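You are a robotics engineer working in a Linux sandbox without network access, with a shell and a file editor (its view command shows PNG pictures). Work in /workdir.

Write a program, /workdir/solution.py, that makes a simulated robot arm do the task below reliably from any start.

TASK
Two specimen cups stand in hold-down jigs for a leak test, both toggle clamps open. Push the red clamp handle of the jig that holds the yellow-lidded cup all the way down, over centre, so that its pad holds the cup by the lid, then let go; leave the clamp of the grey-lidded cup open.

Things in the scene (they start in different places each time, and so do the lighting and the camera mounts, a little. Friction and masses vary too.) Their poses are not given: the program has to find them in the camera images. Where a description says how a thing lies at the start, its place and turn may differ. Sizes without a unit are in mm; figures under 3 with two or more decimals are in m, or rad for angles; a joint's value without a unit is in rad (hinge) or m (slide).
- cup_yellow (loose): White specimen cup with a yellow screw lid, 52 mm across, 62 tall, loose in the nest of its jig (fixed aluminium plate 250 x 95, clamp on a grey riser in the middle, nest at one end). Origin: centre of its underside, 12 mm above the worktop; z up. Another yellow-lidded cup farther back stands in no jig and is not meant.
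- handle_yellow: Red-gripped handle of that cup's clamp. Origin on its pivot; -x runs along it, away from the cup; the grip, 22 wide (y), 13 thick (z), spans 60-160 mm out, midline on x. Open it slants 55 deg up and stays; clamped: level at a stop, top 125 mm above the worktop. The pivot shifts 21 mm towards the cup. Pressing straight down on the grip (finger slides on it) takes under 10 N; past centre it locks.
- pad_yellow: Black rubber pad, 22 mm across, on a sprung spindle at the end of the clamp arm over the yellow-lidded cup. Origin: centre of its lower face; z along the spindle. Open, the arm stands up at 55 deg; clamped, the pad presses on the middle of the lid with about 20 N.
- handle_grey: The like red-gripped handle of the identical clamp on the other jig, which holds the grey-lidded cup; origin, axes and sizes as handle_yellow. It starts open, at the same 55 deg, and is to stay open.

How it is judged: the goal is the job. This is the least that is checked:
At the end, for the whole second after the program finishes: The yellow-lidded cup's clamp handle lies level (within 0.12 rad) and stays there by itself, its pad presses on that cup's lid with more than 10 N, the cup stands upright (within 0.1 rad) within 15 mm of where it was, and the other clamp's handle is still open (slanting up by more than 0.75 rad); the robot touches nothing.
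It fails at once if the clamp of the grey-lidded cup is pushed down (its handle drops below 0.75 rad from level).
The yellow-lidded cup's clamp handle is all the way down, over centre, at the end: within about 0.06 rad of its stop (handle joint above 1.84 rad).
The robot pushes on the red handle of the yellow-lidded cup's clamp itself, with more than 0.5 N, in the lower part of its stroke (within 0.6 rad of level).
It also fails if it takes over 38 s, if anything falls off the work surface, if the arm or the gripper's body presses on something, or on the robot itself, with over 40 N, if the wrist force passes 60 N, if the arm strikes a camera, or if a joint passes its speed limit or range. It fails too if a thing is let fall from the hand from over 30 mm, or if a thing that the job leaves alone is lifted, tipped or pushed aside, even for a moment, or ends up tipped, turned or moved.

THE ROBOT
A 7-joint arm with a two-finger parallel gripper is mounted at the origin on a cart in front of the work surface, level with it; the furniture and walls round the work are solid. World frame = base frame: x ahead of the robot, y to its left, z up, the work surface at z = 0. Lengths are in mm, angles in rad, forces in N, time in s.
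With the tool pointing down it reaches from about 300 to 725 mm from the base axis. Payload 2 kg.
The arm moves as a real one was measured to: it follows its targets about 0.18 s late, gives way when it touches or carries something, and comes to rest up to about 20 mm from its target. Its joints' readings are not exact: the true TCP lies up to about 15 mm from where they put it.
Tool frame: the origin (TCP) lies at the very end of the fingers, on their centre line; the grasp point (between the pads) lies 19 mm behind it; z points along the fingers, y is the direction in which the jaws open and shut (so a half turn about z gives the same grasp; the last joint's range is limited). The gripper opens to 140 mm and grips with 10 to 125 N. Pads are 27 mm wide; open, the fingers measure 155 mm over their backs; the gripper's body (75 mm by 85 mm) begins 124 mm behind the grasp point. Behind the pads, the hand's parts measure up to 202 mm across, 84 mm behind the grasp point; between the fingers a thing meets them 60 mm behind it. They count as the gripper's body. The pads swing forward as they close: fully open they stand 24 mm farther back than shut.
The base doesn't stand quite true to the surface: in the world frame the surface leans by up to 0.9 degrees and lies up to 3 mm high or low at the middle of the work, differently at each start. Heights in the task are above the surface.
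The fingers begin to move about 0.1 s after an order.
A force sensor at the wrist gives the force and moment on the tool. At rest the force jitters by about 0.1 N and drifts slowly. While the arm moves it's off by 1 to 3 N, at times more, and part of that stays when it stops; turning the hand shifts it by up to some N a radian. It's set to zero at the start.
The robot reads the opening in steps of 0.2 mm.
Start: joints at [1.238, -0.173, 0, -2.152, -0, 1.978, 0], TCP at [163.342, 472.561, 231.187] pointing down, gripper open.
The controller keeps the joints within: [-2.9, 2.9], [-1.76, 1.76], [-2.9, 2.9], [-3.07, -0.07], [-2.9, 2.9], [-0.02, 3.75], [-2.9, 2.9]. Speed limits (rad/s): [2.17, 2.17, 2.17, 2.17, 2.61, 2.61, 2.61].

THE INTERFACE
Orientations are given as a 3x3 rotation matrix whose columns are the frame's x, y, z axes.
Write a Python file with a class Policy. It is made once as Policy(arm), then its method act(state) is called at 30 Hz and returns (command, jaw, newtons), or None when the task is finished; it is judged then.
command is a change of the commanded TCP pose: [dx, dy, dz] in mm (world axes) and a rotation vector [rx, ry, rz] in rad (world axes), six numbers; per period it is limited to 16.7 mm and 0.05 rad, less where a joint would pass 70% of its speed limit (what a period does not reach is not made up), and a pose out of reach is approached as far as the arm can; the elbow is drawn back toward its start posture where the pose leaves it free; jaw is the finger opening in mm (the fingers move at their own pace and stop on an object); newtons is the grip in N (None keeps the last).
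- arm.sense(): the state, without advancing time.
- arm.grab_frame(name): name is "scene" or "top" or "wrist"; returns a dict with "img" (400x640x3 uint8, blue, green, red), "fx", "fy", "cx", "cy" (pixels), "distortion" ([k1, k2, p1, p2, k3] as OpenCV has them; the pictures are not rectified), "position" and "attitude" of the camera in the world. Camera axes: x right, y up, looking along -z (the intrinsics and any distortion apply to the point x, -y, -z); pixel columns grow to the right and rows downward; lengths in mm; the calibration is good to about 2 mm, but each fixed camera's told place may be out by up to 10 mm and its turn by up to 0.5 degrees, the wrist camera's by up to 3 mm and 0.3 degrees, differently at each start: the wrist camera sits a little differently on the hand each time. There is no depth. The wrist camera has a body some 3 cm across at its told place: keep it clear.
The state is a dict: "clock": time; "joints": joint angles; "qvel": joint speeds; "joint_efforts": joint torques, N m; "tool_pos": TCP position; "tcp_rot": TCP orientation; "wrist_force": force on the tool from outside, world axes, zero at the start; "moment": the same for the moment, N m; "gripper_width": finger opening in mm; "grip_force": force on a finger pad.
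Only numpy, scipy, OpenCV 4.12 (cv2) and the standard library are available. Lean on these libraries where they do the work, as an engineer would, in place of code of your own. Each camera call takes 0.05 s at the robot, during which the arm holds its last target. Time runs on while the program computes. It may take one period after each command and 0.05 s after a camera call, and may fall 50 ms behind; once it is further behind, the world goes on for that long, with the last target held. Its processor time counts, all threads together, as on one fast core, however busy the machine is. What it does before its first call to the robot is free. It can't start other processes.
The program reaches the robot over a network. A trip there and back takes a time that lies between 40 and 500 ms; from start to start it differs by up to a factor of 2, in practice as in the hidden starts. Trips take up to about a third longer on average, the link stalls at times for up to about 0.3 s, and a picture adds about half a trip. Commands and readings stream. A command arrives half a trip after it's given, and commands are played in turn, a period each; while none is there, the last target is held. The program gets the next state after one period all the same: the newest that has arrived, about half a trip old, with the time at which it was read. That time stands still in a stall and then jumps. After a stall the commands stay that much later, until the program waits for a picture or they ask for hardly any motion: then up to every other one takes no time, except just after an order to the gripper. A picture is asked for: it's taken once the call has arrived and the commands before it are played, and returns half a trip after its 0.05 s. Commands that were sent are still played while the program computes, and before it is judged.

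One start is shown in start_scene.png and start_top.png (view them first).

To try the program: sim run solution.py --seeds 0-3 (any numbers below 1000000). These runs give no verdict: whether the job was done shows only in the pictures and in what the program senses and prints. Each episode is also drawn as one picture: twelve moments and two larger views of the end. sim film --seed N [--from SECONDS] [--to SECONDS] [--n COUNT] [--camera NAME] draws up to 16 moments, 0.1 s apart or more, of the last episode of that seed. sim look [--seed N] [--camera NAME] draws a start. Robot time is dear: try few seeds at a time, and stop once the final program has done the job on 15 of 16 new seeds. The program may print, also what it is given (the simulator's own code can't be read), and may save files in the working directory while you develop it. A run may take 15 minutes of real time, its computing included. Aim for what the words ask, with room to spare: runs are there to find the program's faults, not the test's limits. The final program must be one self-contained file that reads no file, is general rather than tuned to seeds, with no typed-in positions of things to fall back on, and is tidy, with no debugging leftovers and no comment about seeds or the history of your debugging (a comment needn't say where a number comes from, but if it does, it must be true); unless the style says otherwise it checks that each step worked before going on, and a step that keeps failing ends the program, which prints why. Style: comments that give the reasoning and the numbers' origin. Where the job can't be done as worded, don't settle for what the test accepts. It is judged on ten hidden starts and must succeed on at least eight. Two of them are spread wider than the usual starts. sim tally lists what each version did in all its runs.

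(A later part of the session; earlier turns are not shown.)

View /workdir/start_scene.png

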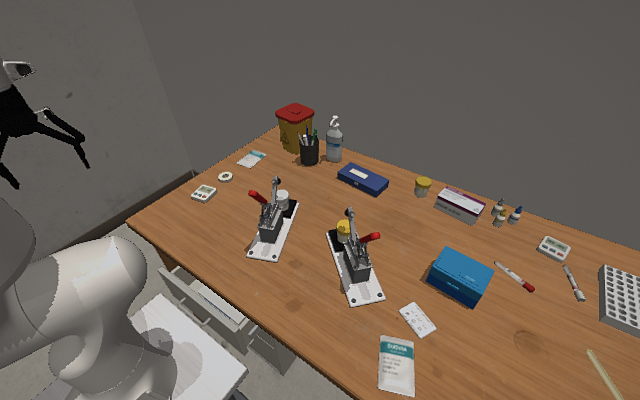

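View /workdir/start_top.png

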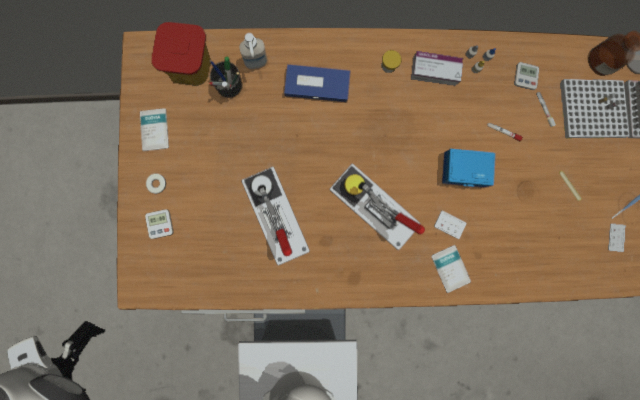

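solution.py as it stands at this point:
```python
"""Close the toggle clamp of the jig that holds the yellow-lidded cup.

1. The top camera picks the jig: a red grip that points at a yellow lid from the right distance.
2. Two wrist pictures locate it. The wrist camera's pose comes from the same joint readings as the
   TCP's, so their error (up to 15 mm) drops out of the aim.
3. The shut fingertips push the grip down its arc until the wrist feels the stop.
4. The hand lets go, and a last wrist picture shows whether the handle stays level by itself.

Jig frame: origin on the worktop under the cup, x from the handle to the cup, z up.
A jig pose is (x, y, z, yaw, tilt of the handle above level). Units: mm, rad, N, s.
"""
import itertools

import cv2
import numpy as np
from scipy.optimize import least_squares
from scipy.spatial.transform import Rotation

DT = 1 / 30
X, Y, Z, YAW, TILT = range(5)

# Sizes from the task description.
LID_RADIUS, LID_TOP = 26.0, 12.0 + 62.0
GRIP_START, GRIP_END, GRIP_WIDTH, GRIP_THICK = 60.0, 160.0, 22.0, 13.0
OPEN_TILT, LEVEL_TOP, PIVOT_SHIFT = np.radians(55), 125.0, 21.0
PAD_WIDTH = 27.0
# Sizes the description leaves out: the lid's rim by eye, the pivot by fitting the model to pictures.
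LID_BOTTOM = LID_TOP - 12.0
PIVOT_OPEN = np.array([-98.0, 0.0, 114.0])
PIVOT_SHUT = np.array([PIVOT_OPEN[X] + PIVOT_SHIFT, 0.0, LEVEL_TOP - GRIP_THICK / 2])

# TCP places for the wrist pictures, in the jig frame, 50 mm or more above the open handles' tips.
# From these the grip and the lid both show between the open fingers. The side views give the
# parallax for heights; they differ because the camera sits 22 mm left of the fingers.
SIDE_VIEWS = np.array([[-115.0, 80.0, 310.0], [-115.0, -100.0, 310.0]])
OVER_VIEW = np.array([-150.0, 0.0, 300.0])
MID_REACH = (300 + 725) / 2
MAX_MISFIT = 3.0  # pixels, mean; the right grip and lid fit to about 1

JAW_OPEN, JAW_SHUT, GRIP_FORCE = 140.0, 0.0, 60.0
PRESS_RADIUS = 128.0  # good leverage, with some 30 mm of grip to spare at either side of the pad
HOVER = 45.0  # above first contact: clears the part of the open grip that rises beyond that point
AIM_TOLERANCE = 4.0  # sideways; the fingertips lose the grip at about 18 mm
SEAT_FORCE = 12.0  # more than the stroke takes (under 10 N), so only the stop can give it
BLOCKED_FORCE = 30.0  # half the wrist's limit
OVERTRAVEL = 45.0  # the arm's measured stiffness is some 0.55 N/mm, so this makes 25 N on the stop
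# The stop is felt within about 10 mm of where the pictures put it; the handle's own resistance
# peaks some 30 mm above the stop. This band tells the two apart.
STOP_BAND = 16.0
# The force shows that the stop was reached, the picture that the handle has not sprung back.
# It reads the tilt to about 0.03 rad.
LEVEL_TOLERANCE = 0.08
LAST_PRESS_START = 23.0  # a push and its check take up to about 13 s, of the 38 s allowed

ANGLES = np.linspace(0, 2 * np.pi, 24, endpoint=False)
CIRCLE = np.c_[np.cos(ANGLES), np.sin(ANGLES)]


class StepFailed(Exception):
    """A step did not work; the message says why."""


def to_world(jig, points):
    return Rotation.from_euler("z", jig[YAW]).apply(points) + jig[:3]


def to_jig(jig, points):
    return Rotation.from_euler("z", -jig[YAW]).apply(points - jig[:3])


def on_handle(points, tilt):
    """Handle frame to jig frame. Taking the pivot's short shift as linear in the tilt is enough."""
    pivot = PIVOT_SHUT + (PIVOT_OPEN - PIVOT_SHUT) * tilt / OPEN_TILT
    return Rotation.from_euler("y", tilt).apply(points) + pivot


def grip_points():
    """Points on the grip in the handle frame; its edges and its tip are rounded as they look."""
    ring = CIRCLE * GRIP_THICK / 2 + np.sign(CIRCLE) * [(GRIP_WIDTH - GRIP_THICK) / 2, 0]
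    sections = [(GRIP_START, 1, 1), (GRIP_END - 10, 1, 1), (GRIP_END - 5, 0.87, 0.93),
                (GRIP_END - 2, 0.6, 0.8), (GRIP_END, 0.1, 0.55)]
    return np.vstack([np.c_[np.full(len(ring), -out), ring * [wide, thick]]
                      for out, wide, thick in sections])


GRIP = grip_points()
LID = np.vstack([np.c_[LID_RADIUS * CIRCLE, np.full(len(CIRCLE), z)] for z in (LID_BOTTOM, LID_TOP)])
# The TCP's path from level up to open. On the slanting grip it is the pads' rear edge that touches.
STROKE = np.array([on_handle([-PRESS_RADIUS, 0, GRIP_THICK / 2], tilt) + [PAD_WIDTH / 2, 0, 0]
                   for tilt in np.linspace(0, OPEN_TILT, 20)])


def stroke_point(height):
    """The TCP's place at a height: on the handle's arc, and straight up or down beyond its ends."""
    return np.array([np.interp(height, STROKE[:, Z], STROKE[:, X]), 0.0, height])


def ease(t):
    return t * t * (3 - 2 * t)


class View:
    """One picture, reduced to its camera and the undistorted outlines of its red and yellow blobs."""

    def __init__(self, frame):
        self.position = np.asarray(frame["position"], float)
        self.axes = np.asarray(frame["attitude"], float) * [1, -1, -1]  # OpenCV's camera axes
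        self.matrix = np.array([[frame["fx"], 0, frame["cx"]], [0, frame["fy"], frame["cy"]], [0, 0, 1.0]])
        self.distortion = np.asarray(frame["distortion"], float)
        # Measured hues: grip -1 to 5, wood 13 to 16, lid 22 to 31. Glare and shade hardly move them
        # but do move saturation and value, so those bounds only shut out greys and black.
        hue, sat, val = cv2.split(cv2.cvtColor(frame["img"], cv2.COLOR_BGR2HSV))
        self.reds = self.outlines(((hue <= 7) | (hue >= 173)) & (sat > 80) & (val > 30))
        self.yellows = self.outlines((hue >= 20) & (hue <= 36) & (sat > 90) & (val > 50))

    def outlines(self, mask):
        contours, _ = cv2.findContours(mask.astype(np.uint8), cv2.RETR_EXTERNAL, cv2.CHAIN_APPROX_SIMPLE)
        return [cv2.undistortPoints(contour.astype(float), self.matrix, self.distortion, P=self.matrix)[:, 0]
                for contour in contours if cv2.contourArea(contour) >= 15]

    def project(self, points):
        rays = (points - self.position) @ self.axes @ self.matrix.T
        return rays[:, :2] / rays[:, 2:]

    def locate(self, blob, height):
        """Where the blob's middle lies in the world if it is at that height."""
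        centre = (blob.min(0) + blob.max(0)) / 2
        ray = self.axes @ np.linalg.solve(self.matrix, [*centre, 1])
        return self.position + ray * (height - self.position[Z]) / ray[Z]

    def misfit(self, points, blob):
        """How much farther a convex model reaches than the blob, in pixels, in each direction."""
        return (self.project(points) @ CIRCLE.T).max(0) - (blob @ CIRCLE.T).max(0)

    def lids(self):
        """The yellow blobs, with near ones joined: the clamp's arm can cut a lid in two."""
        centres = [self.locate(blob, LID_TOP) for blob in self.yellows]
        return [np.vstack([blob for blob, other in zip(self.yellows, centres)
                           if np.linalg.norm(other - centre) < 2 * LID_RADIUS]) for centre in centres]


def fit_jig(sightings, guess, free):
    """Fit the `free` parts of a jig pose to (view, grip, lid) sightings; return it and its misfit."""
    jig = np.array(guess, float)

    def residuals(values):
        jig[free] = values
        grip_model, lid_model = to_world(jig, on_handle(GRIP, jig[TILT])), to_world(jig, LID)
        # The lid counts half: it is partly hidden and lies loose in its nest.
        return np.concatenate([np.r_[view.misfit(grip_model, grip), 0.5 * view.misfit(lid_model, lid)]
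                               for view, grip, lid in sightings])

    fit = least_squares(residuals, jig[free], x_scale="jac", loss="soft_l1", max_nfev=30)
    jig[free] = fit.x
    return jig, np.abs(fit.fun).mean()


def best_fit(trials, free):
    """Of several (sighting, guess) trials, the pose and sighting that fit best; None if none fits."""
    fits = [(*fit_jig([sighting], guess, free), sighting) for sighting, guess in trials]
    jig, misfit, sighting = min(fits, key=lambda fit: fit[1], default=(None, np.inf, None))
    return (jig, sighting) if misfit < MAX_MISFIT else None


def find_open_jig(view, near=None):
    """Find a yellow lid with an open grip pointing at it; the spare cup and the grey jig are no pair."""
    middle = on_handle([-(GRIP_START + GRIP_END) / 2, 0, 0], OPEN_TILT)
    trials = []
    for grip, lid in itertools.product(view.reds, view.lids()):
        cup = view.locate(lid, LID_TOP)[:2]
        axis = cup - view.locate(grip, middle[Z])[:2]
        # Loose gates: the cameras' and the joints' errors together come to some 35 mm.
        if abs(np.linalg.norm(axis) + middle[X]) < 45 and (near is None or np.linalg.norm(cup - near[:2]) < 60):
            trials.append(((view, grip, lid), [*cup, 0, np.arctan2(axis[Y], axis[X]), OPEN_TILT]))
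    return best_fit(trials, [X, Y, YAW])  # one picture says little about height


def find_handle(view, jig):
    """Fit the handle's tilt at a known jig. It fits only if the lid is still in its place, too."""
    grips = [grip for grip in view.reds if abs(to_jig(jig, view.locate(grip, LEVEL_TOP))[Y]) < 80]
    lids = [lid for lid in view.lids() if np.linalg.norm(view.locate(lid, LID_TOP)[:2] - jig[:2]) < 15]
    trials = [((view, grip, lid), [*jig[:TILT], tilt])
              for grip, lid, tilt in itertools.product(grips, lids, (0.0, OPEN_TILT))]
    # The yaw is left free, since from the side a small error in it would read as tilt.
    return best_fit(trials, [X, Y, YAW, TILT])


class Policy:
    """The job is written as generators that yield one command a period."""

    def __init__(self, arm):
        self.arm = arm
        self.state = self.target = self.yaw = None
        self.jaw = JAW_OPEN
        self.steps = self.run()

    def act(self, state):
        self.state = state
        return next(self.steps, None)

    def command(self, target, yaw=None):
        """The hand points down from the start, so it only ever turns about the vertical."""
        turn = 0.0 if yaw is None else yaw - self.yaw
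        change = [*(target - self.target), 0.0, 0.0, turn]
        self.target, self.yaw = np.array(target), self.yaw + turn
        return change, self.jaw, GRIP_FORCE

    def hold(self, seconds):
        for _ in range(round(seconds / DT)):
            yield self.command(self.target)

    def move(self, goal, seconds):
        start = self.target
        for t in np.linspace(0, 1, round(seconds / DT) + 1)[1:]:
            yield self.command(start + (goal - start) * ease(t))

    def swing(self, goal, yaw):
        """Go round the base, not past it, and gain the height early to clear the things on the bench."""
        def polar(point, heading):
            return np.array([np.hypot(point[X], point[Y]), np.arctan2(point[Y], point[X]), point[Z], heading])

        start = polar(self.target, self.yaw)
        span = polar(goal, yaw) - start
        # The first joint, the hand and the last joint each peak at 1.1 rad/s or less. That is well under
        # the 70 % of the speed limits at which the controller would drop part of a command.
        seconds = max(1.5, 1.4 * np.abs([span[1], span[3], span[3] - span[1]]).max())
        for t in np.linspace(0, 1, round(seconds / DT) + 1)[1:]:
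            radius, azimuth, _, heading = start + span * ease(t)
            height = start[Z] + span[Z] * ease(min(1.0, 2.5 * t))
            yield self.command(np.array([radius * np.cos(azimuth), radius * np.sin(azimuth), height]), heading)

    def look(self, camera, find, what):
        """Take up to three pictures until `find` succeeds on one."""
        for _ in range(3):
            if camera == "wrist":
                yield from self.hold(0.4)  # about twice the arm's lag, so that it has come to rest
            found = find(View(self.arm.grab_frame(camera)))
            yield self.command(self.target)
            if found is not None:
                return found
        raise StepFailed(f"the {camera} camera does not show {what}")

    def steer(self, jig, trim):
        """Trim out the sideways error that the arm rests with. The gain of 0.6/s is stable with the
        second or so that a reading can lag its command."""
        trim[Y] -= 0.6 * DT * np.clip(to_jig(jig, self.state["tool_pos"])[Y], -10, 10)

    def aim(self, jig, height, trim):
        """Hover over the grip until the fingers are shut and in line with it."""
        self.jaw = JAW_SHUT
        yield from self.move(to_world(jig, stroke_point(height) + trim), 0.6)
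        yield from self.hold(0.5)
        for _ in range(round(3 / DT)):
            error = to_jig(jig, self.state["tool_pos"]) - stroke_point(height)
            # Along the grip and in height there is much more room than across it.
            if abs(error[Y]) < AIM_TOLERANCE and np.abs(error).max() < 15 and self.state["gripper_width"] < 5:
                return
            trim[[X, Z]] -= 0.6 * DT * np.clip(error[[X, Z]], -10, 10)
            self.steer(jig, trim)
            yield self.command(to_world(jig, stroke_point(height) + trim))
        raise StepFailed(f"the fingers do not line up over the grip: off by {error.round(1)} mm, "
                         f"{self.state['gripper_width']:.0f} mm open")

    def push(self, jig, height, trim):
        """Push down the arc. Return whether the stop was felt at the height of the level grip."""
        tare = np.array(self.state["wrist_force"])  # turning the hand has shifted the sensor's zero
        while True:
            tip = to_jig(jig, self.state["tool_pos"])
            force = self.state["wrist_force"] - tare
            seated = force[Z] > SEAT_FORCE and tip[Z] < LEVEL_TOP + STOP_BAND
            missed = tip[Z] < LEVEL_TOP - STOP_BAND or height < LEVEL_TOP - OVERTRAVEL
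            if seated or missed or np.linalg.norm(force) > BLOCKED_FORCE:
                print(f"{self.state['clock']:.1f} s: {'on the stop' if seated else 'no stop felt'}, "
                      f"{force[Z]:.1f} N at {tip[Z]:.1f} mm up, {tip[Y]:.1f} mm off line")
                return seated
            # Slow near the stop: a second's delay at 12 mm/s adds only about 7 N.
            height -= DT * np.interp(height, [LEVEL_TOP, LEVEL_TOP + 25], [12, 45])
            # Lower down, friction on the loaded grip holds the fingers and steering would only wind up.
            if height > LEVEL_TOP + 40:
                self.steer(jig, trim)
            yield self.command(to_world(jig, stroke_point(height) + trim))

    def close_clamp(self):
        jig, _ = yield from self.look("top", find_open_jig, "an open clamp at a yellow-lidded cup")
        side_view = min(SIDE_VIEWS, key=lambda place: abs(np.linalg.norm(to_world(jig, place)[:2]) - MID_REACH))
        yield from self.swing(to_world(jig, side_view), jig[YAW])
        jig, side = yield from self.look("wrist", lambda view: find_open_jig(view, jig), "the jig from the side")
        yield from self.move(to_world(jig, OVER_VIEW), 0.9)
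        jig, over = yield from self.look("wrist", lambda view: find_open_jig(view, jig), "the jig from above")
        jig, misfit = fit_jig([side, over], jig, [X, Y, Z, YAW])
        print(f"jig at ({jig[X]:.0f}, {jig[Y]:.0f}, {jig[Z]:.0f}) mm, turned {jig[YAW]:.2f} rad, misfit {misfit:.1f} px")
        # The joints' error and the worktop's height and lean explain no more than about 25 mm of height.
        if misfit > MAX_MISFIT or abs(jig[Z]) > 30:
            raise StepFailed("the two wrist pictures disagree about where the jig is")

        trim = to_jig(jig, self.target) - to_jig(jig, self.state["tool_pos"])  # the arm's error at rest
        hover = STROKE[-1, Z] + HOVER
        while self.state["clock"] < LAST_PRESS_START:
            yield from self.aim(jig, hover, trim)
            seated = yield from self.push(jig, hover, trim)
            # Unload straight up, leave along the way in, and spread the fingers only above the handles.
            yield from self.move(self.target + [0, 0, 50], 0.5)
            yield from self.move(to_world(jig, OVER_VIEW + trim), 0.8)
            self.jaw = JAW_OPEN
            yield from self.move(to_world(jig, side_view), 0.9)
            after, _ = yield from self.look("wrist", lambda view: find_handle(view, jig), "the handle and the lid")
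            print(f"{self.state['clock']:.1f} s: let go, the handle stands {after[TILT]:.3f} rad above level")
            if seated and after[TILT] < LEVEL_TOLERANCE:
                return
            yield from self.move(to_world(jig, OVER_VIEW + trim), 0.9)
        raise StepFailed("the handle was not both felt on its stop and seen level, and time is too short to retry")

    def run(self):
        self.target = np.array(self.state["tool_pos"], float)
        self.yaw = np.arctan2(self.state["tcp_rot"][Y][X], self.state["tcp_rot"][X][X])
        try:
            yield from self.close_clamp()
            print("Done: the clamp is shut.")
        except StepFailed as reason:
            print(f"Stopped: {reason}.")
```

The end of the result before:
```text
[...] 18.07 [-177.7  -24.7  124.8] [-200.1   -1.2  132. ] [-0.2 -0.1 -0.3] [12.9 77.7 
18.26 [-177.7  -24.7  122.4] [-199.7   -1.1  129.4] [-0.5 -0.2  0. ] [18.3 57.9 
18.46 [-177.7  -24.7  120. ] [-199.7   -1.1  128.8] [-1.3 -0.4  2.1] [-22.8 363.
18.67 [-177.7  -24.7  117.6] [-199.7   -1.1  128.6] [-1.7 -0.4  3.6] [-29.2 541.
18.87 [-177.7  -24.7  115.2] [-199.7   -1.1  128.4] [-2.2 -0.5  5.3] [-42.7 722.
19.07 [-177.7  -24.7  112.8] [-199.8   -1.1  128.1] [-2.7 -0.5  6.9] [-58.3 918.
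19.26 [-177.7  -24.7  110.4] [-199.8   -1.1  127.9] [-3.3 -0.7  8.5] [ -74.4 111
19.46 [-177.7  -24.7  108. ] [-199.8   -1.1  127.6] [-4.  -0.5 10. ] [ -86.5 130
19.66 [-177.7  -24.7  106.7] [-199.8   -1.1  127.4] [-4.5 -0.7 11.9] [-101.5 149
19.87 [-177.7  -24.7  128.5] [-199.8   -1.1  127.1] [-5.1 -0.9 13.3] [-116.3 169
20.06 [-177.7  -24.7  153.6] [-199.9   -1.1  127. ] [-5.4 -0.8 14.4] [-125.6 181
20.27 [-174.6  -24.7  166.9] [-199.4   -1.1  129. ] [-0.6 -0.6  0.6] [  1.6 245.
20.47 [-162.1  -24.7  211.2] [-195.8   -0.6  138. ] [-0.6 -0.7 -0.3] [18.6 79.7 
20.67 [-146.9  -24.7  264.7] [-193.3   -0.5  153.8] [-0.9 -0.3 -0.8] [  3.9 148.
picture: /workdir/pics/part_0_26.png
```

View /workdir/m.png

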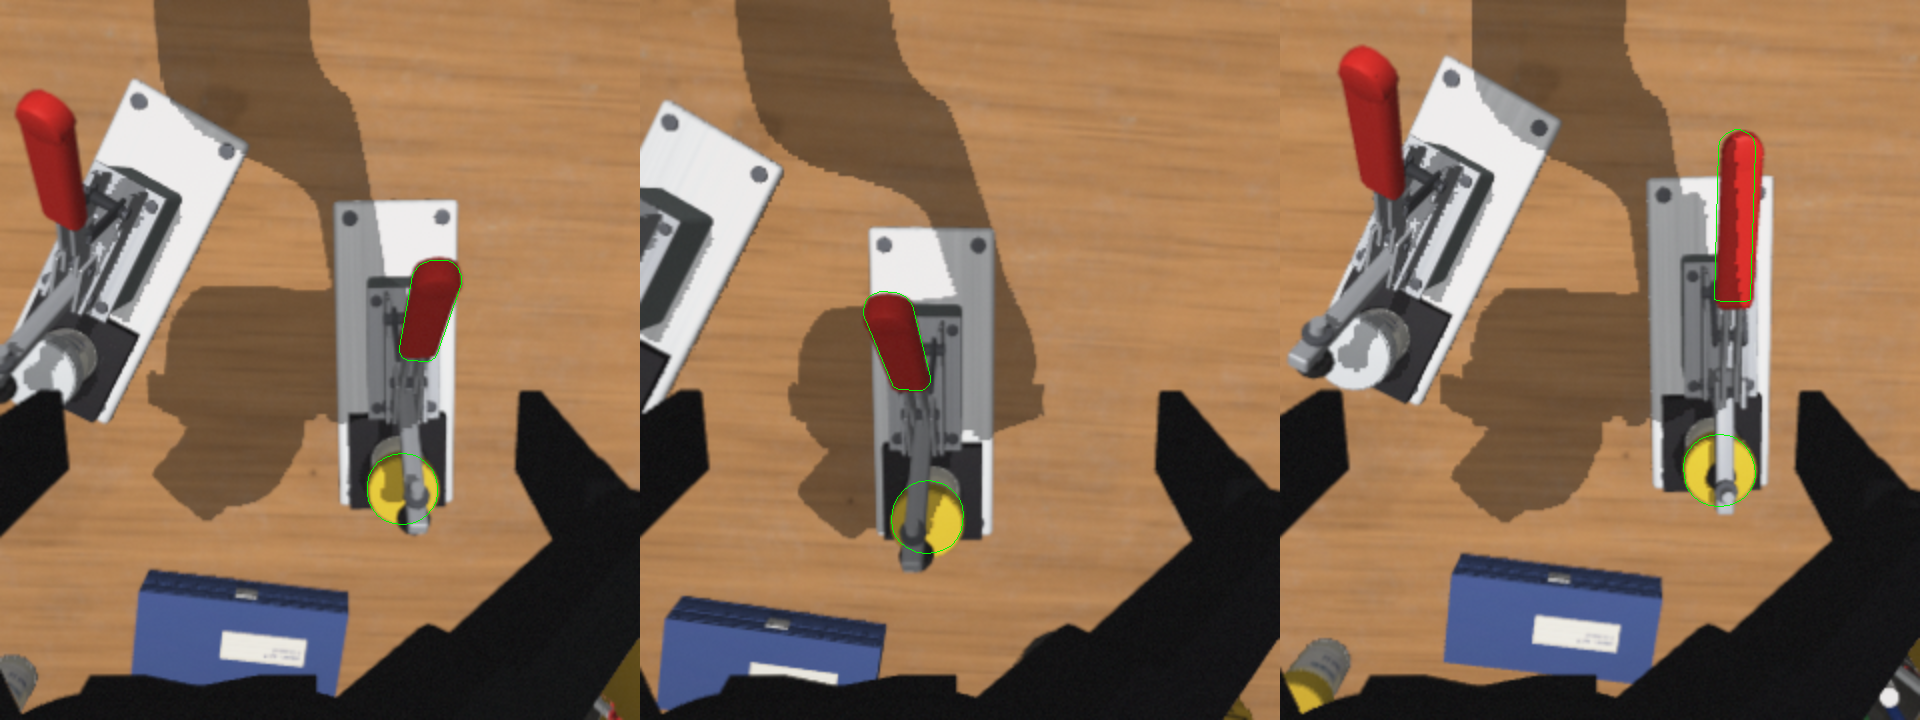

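```bash
cd /workdir; cat > t.py <<'E'
import pickle,numpy as np,glob
np.set_printoptions(precision=2,suppress=True,linewidth=170)
import solution as S
log,fr=pickle.load(open('data/452243.pkl','rb'))
for st,t in log[:150:5]+log[-1:]: print(round(st['clock'],2),t,st['tool_pos'],st['joints'],S.Rotation.from_matrix(st['tcp_rot']@np.diag([1,-1,-1])).as_rotvec())
np.set_printoptions(precision=3)
for pw in (1,2,2.5,3):
  S.on_handle=lambda points,tilt: S.Rotation.from_euler("y", tilt).apply(points)+S.PIVOT_SHUT + (S.PIVOT_OPEN - S.PIVOT_SHUT) * abs(tilt / S.OPEN_TILT)**pw
  o=[]
  for p in sorted(glob.glob('data/[0-9]*.pkl')):
    log,fr=pickle.load(open(p,'rb'));V=[S.View(f) for n,f in fr]
    j0,_=S.find_open_jig(V[0]);j,a=S.find_open_jig(V[1],j0);j,b=S.find_open_jig(V[2],j);j,e=S.fit_jig([a,b],j,[0,1,2,3])
    for v in V[3:]:
        k,c=S.find_handle(v,j);o.append((k[4],S.fit_jig([c],k,[4])[1],S.to_jig(j,v.position)[1]))
  print(pw,np.array(o).T)
E
python3 t.py
```

```text
0.0 [163.15 472.   228.44] [163.15 472.   228.44] [ 1.24 -0.17 -0.   -2.15 -0.    1.98 -0.  ] [-0.    0.    1.24]
0.4 [178.   468.44 239.17] [163.15 472.   228.44] [ 1.24 -0.17 -0.   -2.15  0.    1.98  0.  ] [-0.    0.    1.24]
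0.57 [218.33 456.29 263.68] [163.15 472.   228.44] [ 1.24 -0.17 -0.   -2.15 -0.    1.98  0.  ] [-0.    0.    1.24]
0.73 [277.   431.64 290.48] [165.69 471.56 228.9 ] [ 1.24 -0.17 -0.   -2.15 -0.    1.98 -0.  ] [-0.    0.    1.23]
0.91 [345.54 390.7  308.1 ] [190.74 466.26 241.73] [ 1.21 -0.17 -0.03 -2.12 -0.    1.95 -0.  ] [0.   0.   1.18]
1.07 [414.63 332.18 310.  ] [241.91 448.1  269.66] [ 1.16 -0.17 -0.08 -2.05 -0.    1.88 -0.  ] [0.01 0.   1.08]
1.23 [475.47 258.74 310.  ] [304.96 415.66 296.27] [ 1.08 -0.16 -0.14 -1.98 -0.01  1.83 -0.  ] [ 0.02 -0.01  0.95]
1.41 [521.79 177.06 310.  ] [377.13 365.19 308.52] [ 0.99 -0.14 -0.22 -1.92 -0.01  1.8  -0.01] [ 0.02 -0.01  0.79]
1.57 [551.31  96.64 310.  ] [437.28 305.92 305.98] [ 0.9  -0.11 -0.28 -1.89 -0.02  1.8  -0.01] [ 0.02 -0.01  0.63]
1.74 [566.07  27.92 310.  ] [485.28 237.62 303.07] [ 0.81 -0.09 -0.34 -1.87 -0.02  1.8  -0.01] [ 0.02 -0.01  0.48]
1.91 [571.14 -19.36 310.  ] [520.13 161.91 303.21] [ 0.71 -0.07 -0.4  -1.85 -0.02  1.79 -0.01] [ 0.01 -0.01  0.33]
2.07 [572.01 -36.78 310.  ] [540.2   89.42 304.34] [ 0.62 -0.07 -0.45 -1.84 -0.02  1.79 -0.03] [ 0.01 -0.01  0.21]
2.23 [572.01 -36.78 310.  ] [548.5   28.26 305.38] [ 0.54 -0.06 -0.48 -1.83 -0.02  1.79 -0.04] [ 0.01 -0.01  0.11]
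2.41 [572.01 -36.78 310.  ] [549.81  -5.82 306.18] [ 0.48 -0.06 -0.48 -1.83 -0.02  1.78 -0.05] [ 0.01 -0.01  0.05]
2.92 [571.65 -35.45 309.84] [550.83  -5.61 305.46] [ 0.42 -0.05 -0.42 -1.82 -0.02  1.78 -0.05] [ 0.01 -0.01  0.05]
3.08 [568.25 -22.66 308.33] [550.87  -6.37 305.43] [ 0.42 -0.05 -0.42 -1.82 -0.02  1.78 -0.05] [ 0.01 -0.01  0.05]
3.25 [562.61  -1.48 305.83] [550.85  -6.24 305.57] [ 0.41 -0.05 -0.41 -1.82 -0.02  1.78 -0.05] [ 0.01 -0.01  0.05]
3.42 [556.45  21.64 303.1 ] [550.49  -0.72 305.75] [ 0.39 -0.05 -0.39 -1.82 -0.02  1.78 -0.05] [ 0.   -0.01  0.06]
3.58 [551.5   40.24 300.9 ] [549.66  14.6  305.81] [ 0.39 -0.05 -0.35 -1.82 -0.02  1.78 -0.03] [ 0.   -0.01  0.07]
3.75 [549.46  47.87 300.  ] [546.02  39.91 302.94] [ 0.39 -0.05 -0.31 -1.83 -0.02  1.78  0.01] [ 0.   -0.    0.07]
3.91 [549.46  47.87 300.  ] [540.79  61.22 298.93] [ 0.39 -0.05 -0.27 -1.84 -0.02  1.78  0.05] [-0.    0.01  0.08]
4.08 [549.46  47.87 300.  ] [535.98  76.1  296.59] [ 0.39 -0.06 -0.24 -1.85 -0.02  1.78  0.08] [-0.    0.01  0.08]
4.58 [549.94  46.95 298.89] [534.51  75.05 297.27] [ 0.35 -0.06 -0.21 -1.85 -0.02  1.78  0.08] [-0.    0.01  0.07]
4.75 [554.15  38.89 289.16] [534.38  75.48 297.19] [ 0.35 -0.06 -0.2  -1.85 -0.02  1.78  0.08] [-0.    0.01  0.07]
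4.92 [559.78  28.07 276.12] [534.25  75.44 297.04] [ 0.35 -0.06 -0.2  -1.85 -0.02  1.78  0.08] [-0.    0.01  0.07]
5.08 [563.27  21.38 268.04] [533.75  70.96 293.26] [ 0.34 -0.06 -0.2  -1.86 -0.02  1.79  0.08] [-0.01  0.02  0.06]
5.25 [563.4   21.15 267.76] [536.03  60.84 283.6 ] [ 0.32 -0.06 -0.19 -1.89 -0.02  1.81  0.08] [-0.    0.01  0.05]
5.42 [563.4   21.15 267.76] [538.9   50.57 272.66] [ 0.3  -0.05 -0.19 -1.91 -0.02  1.84  0.07] [-0.01  0.01  0.04]
5.58 [563.4   21.15 267.76] [540.19  46.78 267.41] [ 0.28 -0.05 -0.19 -1.91 -0.02  1.85  0.06] [-0.01  0.02  0.04]
5.75 [563.4   21.18 261.76] [540.25  47.96 267.25] [ 0.27 -0.04 -0.18 -1.91 -0.02  1.85  0.06] [-0.01  0.02  0.04]
22.67 [590.03 -50.09 307.47] [568.55 -23.77 303.21] [ 0.02  0.01 -0.06 -1.76 -0.01  1.78 -0.07] [-0.01 -0.01  0.04]
1 [[ -0.042   0.113  -0.016   0.031   0.012  -0.034]
 [  0.278   0.761   0.294   0.315   0.303   0.247]
 [-70.736 -48.416 -48.263  97.397 105.722 102.903]]
2 [[ -0.037   0.34   -0.033   0.03    0.004  -0.039]
 [  0.307   0.263   0.256   0.325   0.308   0.221]
 [-70.736 -48.416 -48.263  97.397 105.722 102.903]]
2.5 [[ -0.036   0.298  -0.034   0.029   0.004  -0.039]
 [  0.308   0.261   0.254   0.326   0.308   0.221]
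 [-70.736 -48.416 -48.263  97.397 105.722 102.903]]
3 [[ -0.036   0.278  -0.035   0.029   0.004  -0.039]
 [  0.308   0.258   0.254   0.326   0.308   0.221]
 [-70.736 -48.416 -48.263  97.397 105.722 102.903]]
```

```bash
cd /workdir; python3 - <<'E'
s=open('solution.py').read()
def r(a,b):
    global s
    assert a in s,a
    s=s.replace(a,b)
r('''    """Handle frame to jig frame. Taking the pivot's short shift as linear in the tilt is enough."""
    pivot = PIVOT_SHUT + (PIVOT_OPEN - PIVOT_SHUT) * tilt / OPEN_TILT
''','''    """Handle frame to jig frame. A toggle's pivot hardly moves near centre: the pad meets the lid
    with the handle still 0.3 rad up. The power 2.5 is an approximation that reflects this."""
    pivot = PIVOT_SHUT + (PIVOT_OPEN - PIVOT_SHUT) * abs(tilt / OPEN_TILT) ** 2.5
''')
r('''        # The first joint, the hand and the last joint each peak at 1.1 rad/s or less. That is well under
        # the 70 % of the speed limits at which the controller would drop part of a command.
        seconds = max(1.5, 1.4 * np.abs([span[1], span[3], span[3] - span[1]]).max())
''','''        # The controller drops what exceeds 500 mm/s or 70 % of a joint's speed limit (1.5 rad/s).
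        # Easing peaks at 1.5 times the mean speed, so these means keep a quarter below both.
        length = np.hypot(span[0], span[1] * max(start[0], start[0] + span[0]))
        turn = np.abs([span[1], span[3], span[3] - span[1]]).max()  # first joint, hand, last joint
        seconds = max(1.5, length / 250, turn / 0.75)
''')
r("It reads the tilt to about 0.03 rad.","It reads the tilt to about 0.04 rad; a handle that is not locked stands at 0.3 rad.")
r("LEVEL_TOLERANCE = 0.08","LEVEL_TOLERANCE = 0.1")
r("grip and lid fit to about 1\n","grip and lid fit to 1 or better\n")
open('solution.py','w').write(s)
E
sim run solution.py --seeds 100-103
```

```text
seed 100: ran (15.57 s)
  peaks (forces smoothed over 0.04 s; joint_speed as a share of its limit): {'wrist_N': 14.73, 'joint_speed': 0.34}
  printed:
    jig at (688, 95, -4) mm, turned -0.19 rad, misfit 0.9 px
    11.3 s: on the stop, 12.2 N at 131.0 mm up, -0.5 mm off line
    14.1 s: let go, the handle stands -0.017 rad above level
    Done: the clamp is shut.
seed 101: ran (17.18 s)
  peaks (forces smoothed over 0.04 s; joint_speed as a share of its limit): {'wrist_N': 14.66, 'joint_speed': 0.32}
  printed:
    jig at (531, -214, -2) mm, turned 0.16 rad, misfit 0.9 px
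    12.9 s: on the stop, 12.0 N at 125.3 mm up, 2.0 mm off line
    15.8 s: let go, the handle stands -0.052 rad above level
    Done: the clamp is shut.
seed 102: ran (15.03 s)
  peaks (forces smoothed over 0.04 s; joint_speed as a share of its limit): {'wrist_N': 14.9, 'joint_speed': 0.32}
  printed:
    jig at (635, 138, -5) mm, turned -0.15 rad, misfit 0.9 px
    10.6 s: on the stop, 12.1 N at 131.9 mm up, -0.8 mm off line
    13.6 s: let go, the handle stands -0.017 rad above level
    Done: the clamp is shut.
seed 103: ran (16.92 s)
  peaks (forces smoothed over 0.04 s; joint_speed as a share of its limit): {'wrist_N': 15.25, 'joint_speed': 0.35}
  printed:
    jig at (713, -130, -3) mm, turned 0.23 rad, misfit 0.8 px
    12.4 s: on the stop, 12.5 N at 127.7 mm up, 3.5 mm off line
    15.4 s: let go, the handle stands -0.018 rad above level
    Done: the clamp is shut.
seed 100 drawn, picture: /workdir/pics/film_10_100.png
seed 101 drawn, picture: /workdir/pics/film_10_101.png
seed 102 drawn, picture: /workdir/pics/film_10_102.png
seed 103 drawn, picture: /workdir/pics/film_10_103.png
4 run
```

```bash
cd /workdir; sim run solution.py --seeds 104-115 | grep -v drawn; python3 -c "
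import cv2,numpy as np,glob
I=[cv2.imread(glob.glob(f'pics/film_*_{s}.png')[0]) for s in range(100,116)]
T=[cv2.resize(np.hstack([i[690:1050,130:400],i[780:1050,700:1060].repeat(1,0)[:270][np.linspace(0,269,360).astype(int)][:,:360]]),(500,286),interpolation=cv2.INTER_AREA) for i in I]
cv2.imwrite('m.png',np.vstack([np.hstack(T[4*k:4*k+4]) for k in range(4)]))
T=[cv2.resize(i[460:675,640:900][30:190,20:240],None,fx=2,fy=2,interpolation=cv2.INTER_CUBIC) for i in I]
T=[cv2.resize(i[500:650,960:1160],None,fx=2.4,fy=2.4,interpolation=cv2.INTER_CUBIC) for i in I]
cv2.imwrite('m2.png',np.vstack([np.hstack(T[4*k:4*k+4]) for k in range(4)]))"
```

View /workdir/m.png

View /workdir/m2.png

```text
seed 104: ran (15.54 s)
  peaks (forces smoothed over 0.04 s; joint_speed as a share of its limit): {'wrist_N': 14.2, 'joint_speed': 0.33}
  printed:
    jig at (706, 50, -2) mm, turned -0.48 rad, misfit 0.7 px
    11.3 s: on the stop, 12.1 N at 130.8 mm up, -1.1 mm off line
    14.1 s: let go, the handle stands -0.012 rad above level
    Done: the clamp is shut.
seed 105: ran (15.01 s)
  peaks (forces smoothed over 0.04 s; joint_speed as a share of its limit): {'wrist_N': 14.67, 'joint_speed': 0.33}
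  printed:
    jig at (661, 235, 0) mm, turned -0.05 rad, misfit 0.9 px
    10.5 s: on the stop, 12.6 N at 130.1 mm up, -1.4 mm off line
    13.6 s: let go, the handle stands -0.020 rad above level
    Done: the clamp is shut.
seed 106: ran (16.47 s)
  peaks (forces smoothed over 0.04 s; joint_speed as a share of its limit): {'wrist_N': 15.28, 'joint_speed': 0.34}
  printed:
    jig at (603, -225, -2) mm, turned -0.09 rad, misfit 0.8 px
    12.1 s: on the stop, 12.4 N at 126.0 mm up, 2.1 mm off line
    15.1 s: let go, the handle stands 0.008 rad above level
    Done: the clamp is shut.
seed 107: ran (15.03 s)
  peaks (forces smoothed over 0.04 s; joint_speed as a share of its limit): {'wrist_N': 13.9, 'joint_speed': 0.33}
  printed:
    jig at (694, 103, -5) mm, turned 0.28 rad, misfit 0.8 px
    10.8 s: on the stop, 12.0 N at 131.9 mm up, 1.1 mm off line
    13.6 s: let go, the handle stands 0.027 rad above level
    Done: the clamp is shut.
seed 108: ran (16.0 s)
  peaks (forces smoothed over 0.04 s; joint_speed as a share of its limit): {'wrist_N': 15.22, 'joint_speed': 0.33}
  printed:
    jig at (670, 88, 1) mm, turned -0.45 rad, misfit 1.0 px
    11.5 s: on the stop, 12.1 N at 129.6 mm up, -1.2 mm off line
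    14.5 s: let go, the handle stands -0.041 rad above level
    Done: the clamp is shut.
seed 109: ran (17.27 s)
  peaks (forces smoothed over 0.04 s; joint_speed as a share of its limit): {'wrist_N': 16.71, 'joint_speed': 0.35}
  printed:
    jig at (599, -275, 6) mm, turned -0.30 rad, misfit 0.8 px
    12.7 s: on the stop, 12.4 N at 125.7 mm up, -0.3 mm off line
    15.8 s: let go, the handle stands -0.003 rad above level
    Done: the clamp is shut.
seed 110: ran (17.29 s)
  peaks (forces smoothed over 0.04 s; joint_speed as a share of its limit): {'wrist_N': 15.54, 'joint_speed': 0.33}
  printed:
    jig at (601, -62, 1) mm, turned 0.40 rad, misfit 0.6 px
    12.8 s: on the stop, 12.1 N at 124.6 mm up, 1.2 mm off line
    15.8 s: let go, the handle stands -0.034 rad above level
    Done: the clamp is shut.
seed 111: ran (15.15 s)
  peaks (forces smoothed over 0.04 s; joint_speed as a share of its limit): {'wrist_N': 14.6, 'joint_speed': 0.33}
  printed:
    jig at (712, 130, -1) mm, turned 0.43 rad, misfit 0.8 px
    10.8 s: on the stop, 12.2 N at 130.7 mm up, 2.5 mm off line
    13.7 s: let go, the handle stands 0.042 rad above level
    Done: the clamp is shut.
seed 112: ran (16.65 s)
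  peaks (forces smoothed over 0.04 s; joint_speed as a share of its limit): {'wrist_N': 14.87, 'joint_speed': 0.31}
  printed:
    jig at (666, 36, -1) mm, turned -0.75 rad, misfit 1.0 px
    12.1 s: on the stop, 12.3 N at 124.9 mm up, -1.8 mm off line
    15.2 s: let go, the handle stands -0.048 rad above level
    Done: the clamp is shut.
seed 113: ran (14.38 s)
  peaks (forces smoothed over 0.04 s; joint_speed as a share of its limit): {'wrist_N': 14.51, 'joint_speed': 0.34}
  printed:
    jig at (611, 257, 2) mm, turned 0.48 rad, misfit 0.7 px
    10.1 s: on the stop, 12.2 N at 128.7 mm up, -1.1 mm off line
    13.0 s: let go, the handle stands 0.000 rad above level
    Done: the clamp is shut.
seed 114: ran (16.62 s)
  peaks (forces smoothed over 0.04 s; joint_speed as a share of its limit): {'wrist_N': 15.18, 'joint_speed': 0.34}
  printed:
    jig at (625, -217, -2) mm, turned -0.24 rad, misfit 0.9 px
    12.2 s: on the stop, 12.2 N at 127.5 mm up, 0.5 mm off line
    15.2 s: let go, the handle stands -0.021 rad above level
    Done: the clamp is shut.
seed 115: ran (16.0 s)
  peaks (forces smoothed over 0.04 s; joint_speed as a share of its limit): {'wrist_N': 14.74, 'joint_speed': 0.31}
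  printed:
    jig at (491, -158, -9) mm, turned 0.15 rad, misfit 0.9 px
    11.7 s: on the stop, 12.2 N at 136.6 mm up, 3.7 mm off line
    14.6 s: let go, the handle stands 0.016 rad above level
    Done: the clamp is shut.
12 run
```

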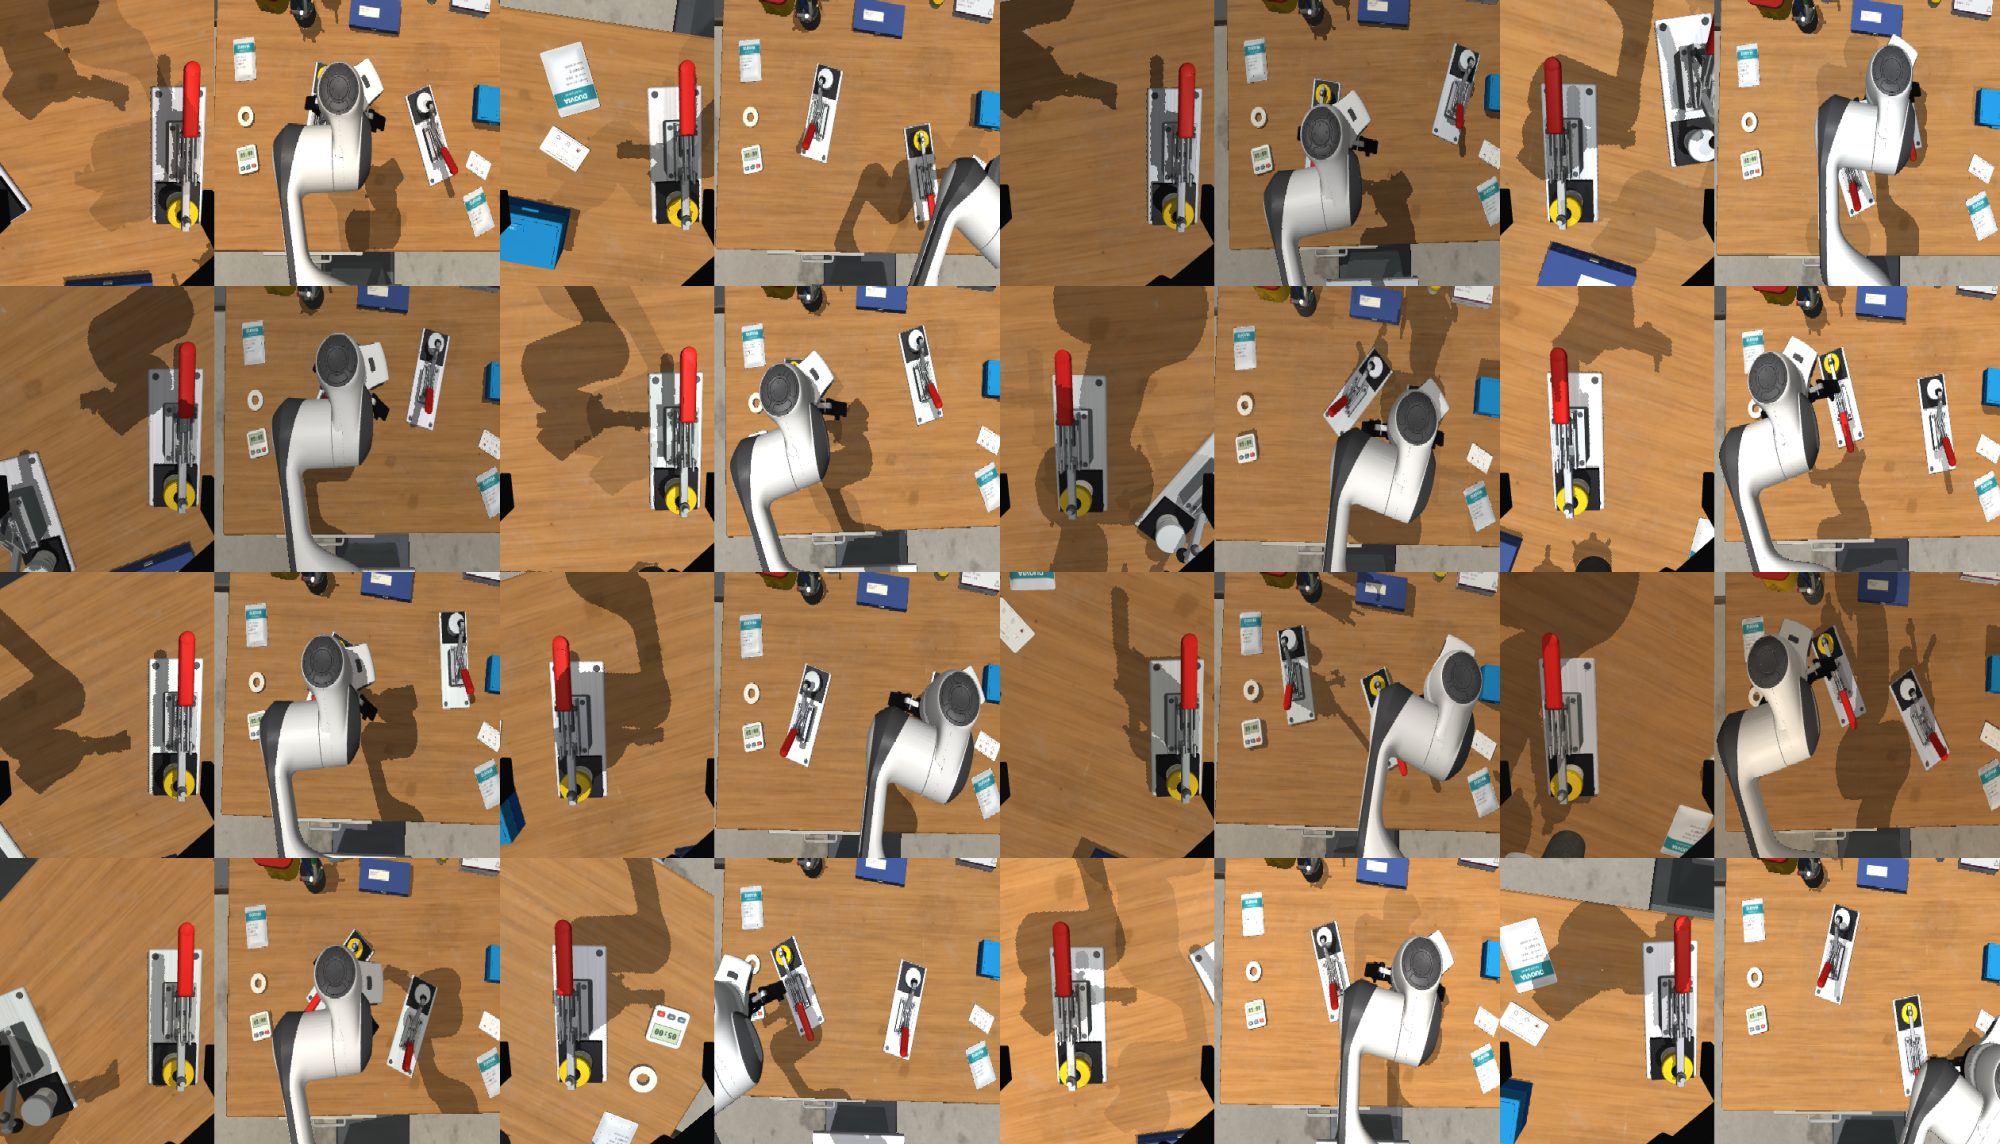

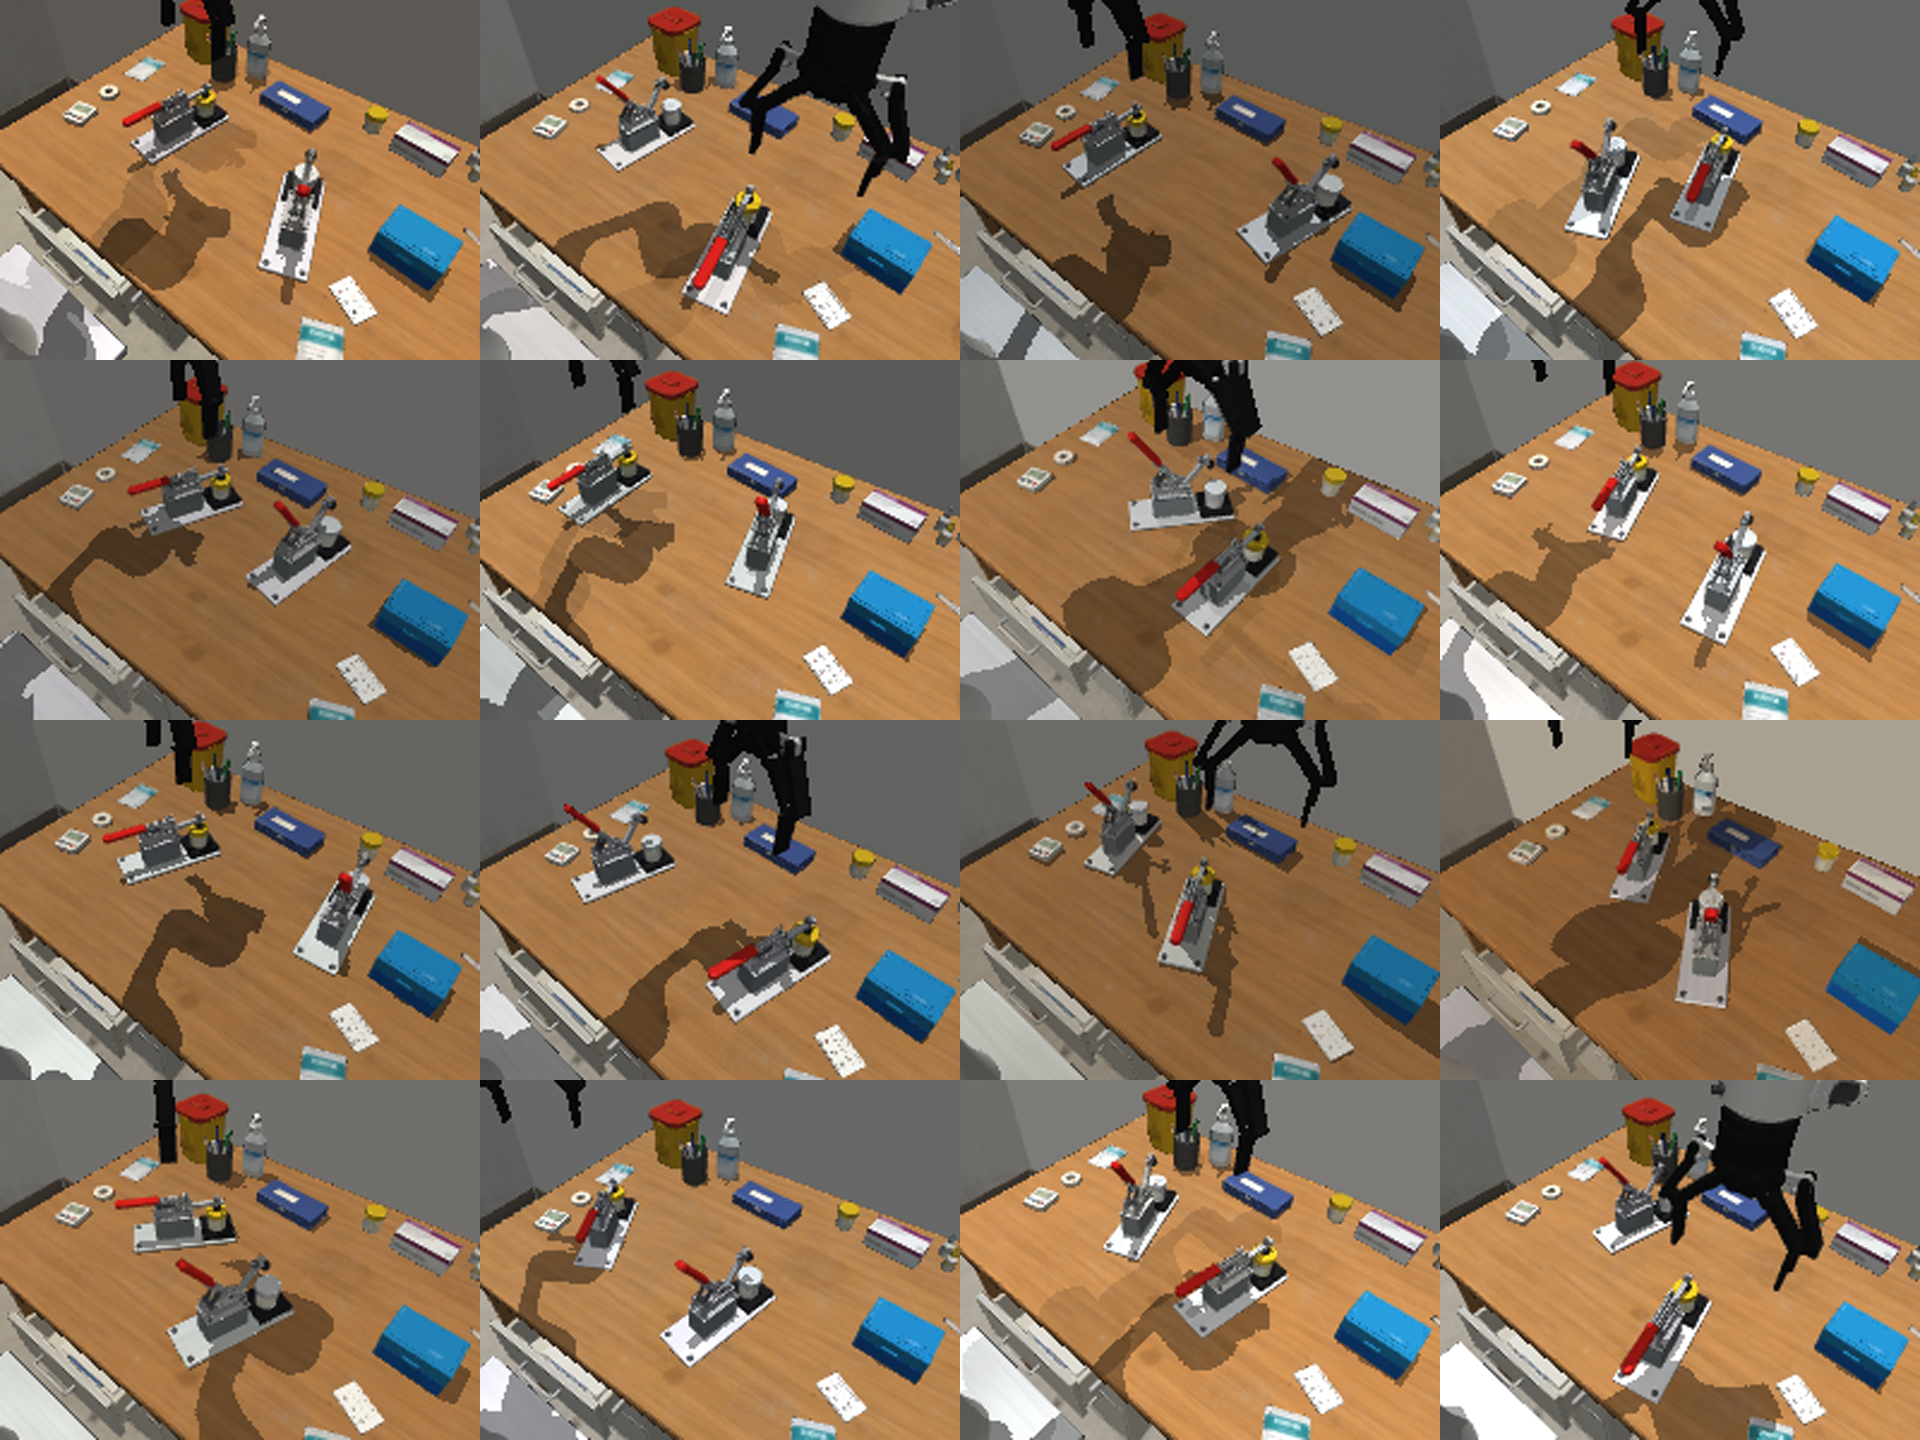

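```bash
cd /workdir; cp solution.py /tmp/tested.py; sed -i 's/felt within about 10 mm/felt within about 12 mm/; s/tilt to about 0.04 rad/tilt to about 0.05 rad/' solution.py; python3 -c "
import ast;print('same code:',ast.dump(ast.parse(open('solution.py').read()))==ast.dump(ast.parse(open('/tmp/tested.py').read())))"; diff /tmp/tested.py solution.py; sim tally; mkdir -p dev; mv survey.py fit0.py tail.py dev.py toptest.py col.py ana.py clear.py chk.py t.py m*.png data dev/; ls; sed -n 18,56p solution.py
```

```text
same code: True
47c47
< # The stop is felt within about 10 mm of where the pictures put it; the handle's own resistance
---
> # The stop is felt within about 12 mm of where the pictures put it; the handle's own resistance
51c51
< # It reads the tilt to about 0.04 rad; a handle that is not locked stands at 0.3 rad.
---
> # It reads the tilt to about 0.05 rad; a handle that is not locked stands at 0.3 rad.
version 1, survey.py: 1 runs, on seeds 0; peak wrist force 2 N, highest fall 0 mm, largest shift of a thing to be left alone 0 mm
version 2, dev.py: 1 runs, on seeds 0; peak wrist force 18 N, highest fall 0 mm, largest shift of a thing to be left alone 1 mm
version 3, dev.py: 3 runs, on seeds 15,20,36; peak wrist force 21 N, highest fall 0 mm, largest shift of a thing to be left alone 1 mm
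version 4, dev.py: 1 runs, on seeds 26; peak wrist force 15 N, highest fall 0 mm, largest shift of a thing to be left alone 1 mm
version 5, solution.py: 16 runs, on seeds 100-115; peak wrist force 17 N, highest fall 0 mm, largest shift of a thing to be left alone 1 mm
The program as it stands hasn't run.
dev
pics
solution.py
start_scene.png
start_top.png

DT = 1 / 30
X, Y, Z, YAW, TILT = range(5)

# Sizes from the task description.
LID_RADIUS, LID_TOP = 26.0, 12.0 + 62.0
GRIP_START, GRIP_END, GRIP_WIDTH, GRIP_THICK = 60.0, 160.0, 22.0, 13.0
OPEN_TILT, LEVEL_TOP, PIVOT_SHIFT = np.radians(55), 125.0, 21.0
PAD_WIDTH = 27.0
# Sizes the description leaves out: the lid's rim by eye, the pivot by fitting the model to pictures.
LID_BOTTOM = LID_TOP - 12.0
PIVOT_OPEN = np.array([-98.0, 0.0, 114.0])
PIVOT_SHUT = np.array([PIVOT_OPEN[X] + PIVOT_SHIFT, 0.0, LEVEL_TOP - GRIP_THICK / 2])

# TCP places for the wrist pictures, in the jig frame, 50 mm or more above the open handles' tips.
# From these the grip and the lid both show between the open fingers. The side views give the
# parallax for heights; they differ because the camera sits 22 mm left of the fingers.
SIDE_VIEWS = np.array([[-115.0, 80.0, 310.0], [-115.0, -100.0, 310.0]])
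OVER_VIEW = np.array([-150.0, 0.0, 300.0])
MID_REACH = (300 + 725) / 2
MAX_MISFIT = 3.0  # pixels, mean; the right grip and lid fit to 1 or better

JAW_OPEN, JAW_SHUT, GRIP_FORCE = 140.0, 0.0, 60.0
PRESS_RADIUS = 128.0  # good leverage, with some 30 mm of grip to spare at either side of the pad
HOVER = 45.0  # above first contact: clears the part of the open grip that rises beyond that point
AIM_TOLERANCE = 4.0  # sideways; the fingertips lose the grip at about 18 mm
SEAT_FORCE = 12.0  # more than the stroke takes (under 10 N), so only the stop can give it
BLOCKED_FORCE = 30.0  # half the wrist's limit
OVERTRAVEL = 45.0  # the arm's measured stiffness is some 0.55 N/mm, so this makes 25 N on the stop
# The stop is felt within about 12 mm of where the pictures put it; the handle's own resistance
# peaks some 30 mm above the stop. This band tells the two apart.
STOP_BAND = 16.0
# The force shows that the stop was reached, the picture that the handle has not sprung back.
# It reads the tilt to about 0.05 rad; a handle that is not locked stands at 0.3 rad.
LEVEL_TOLERANCE = 0.1
LAST_PRESS_START = 23.0  # a push and its check take up to about 13 s, of the 38 s allowed

ANGLES = np.linspace(0, 2 * np.pi, 24, endpoint=False)
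CIRCLE = np.c_[np.cos(ANGLES), np.sin(ANGLES)]
```

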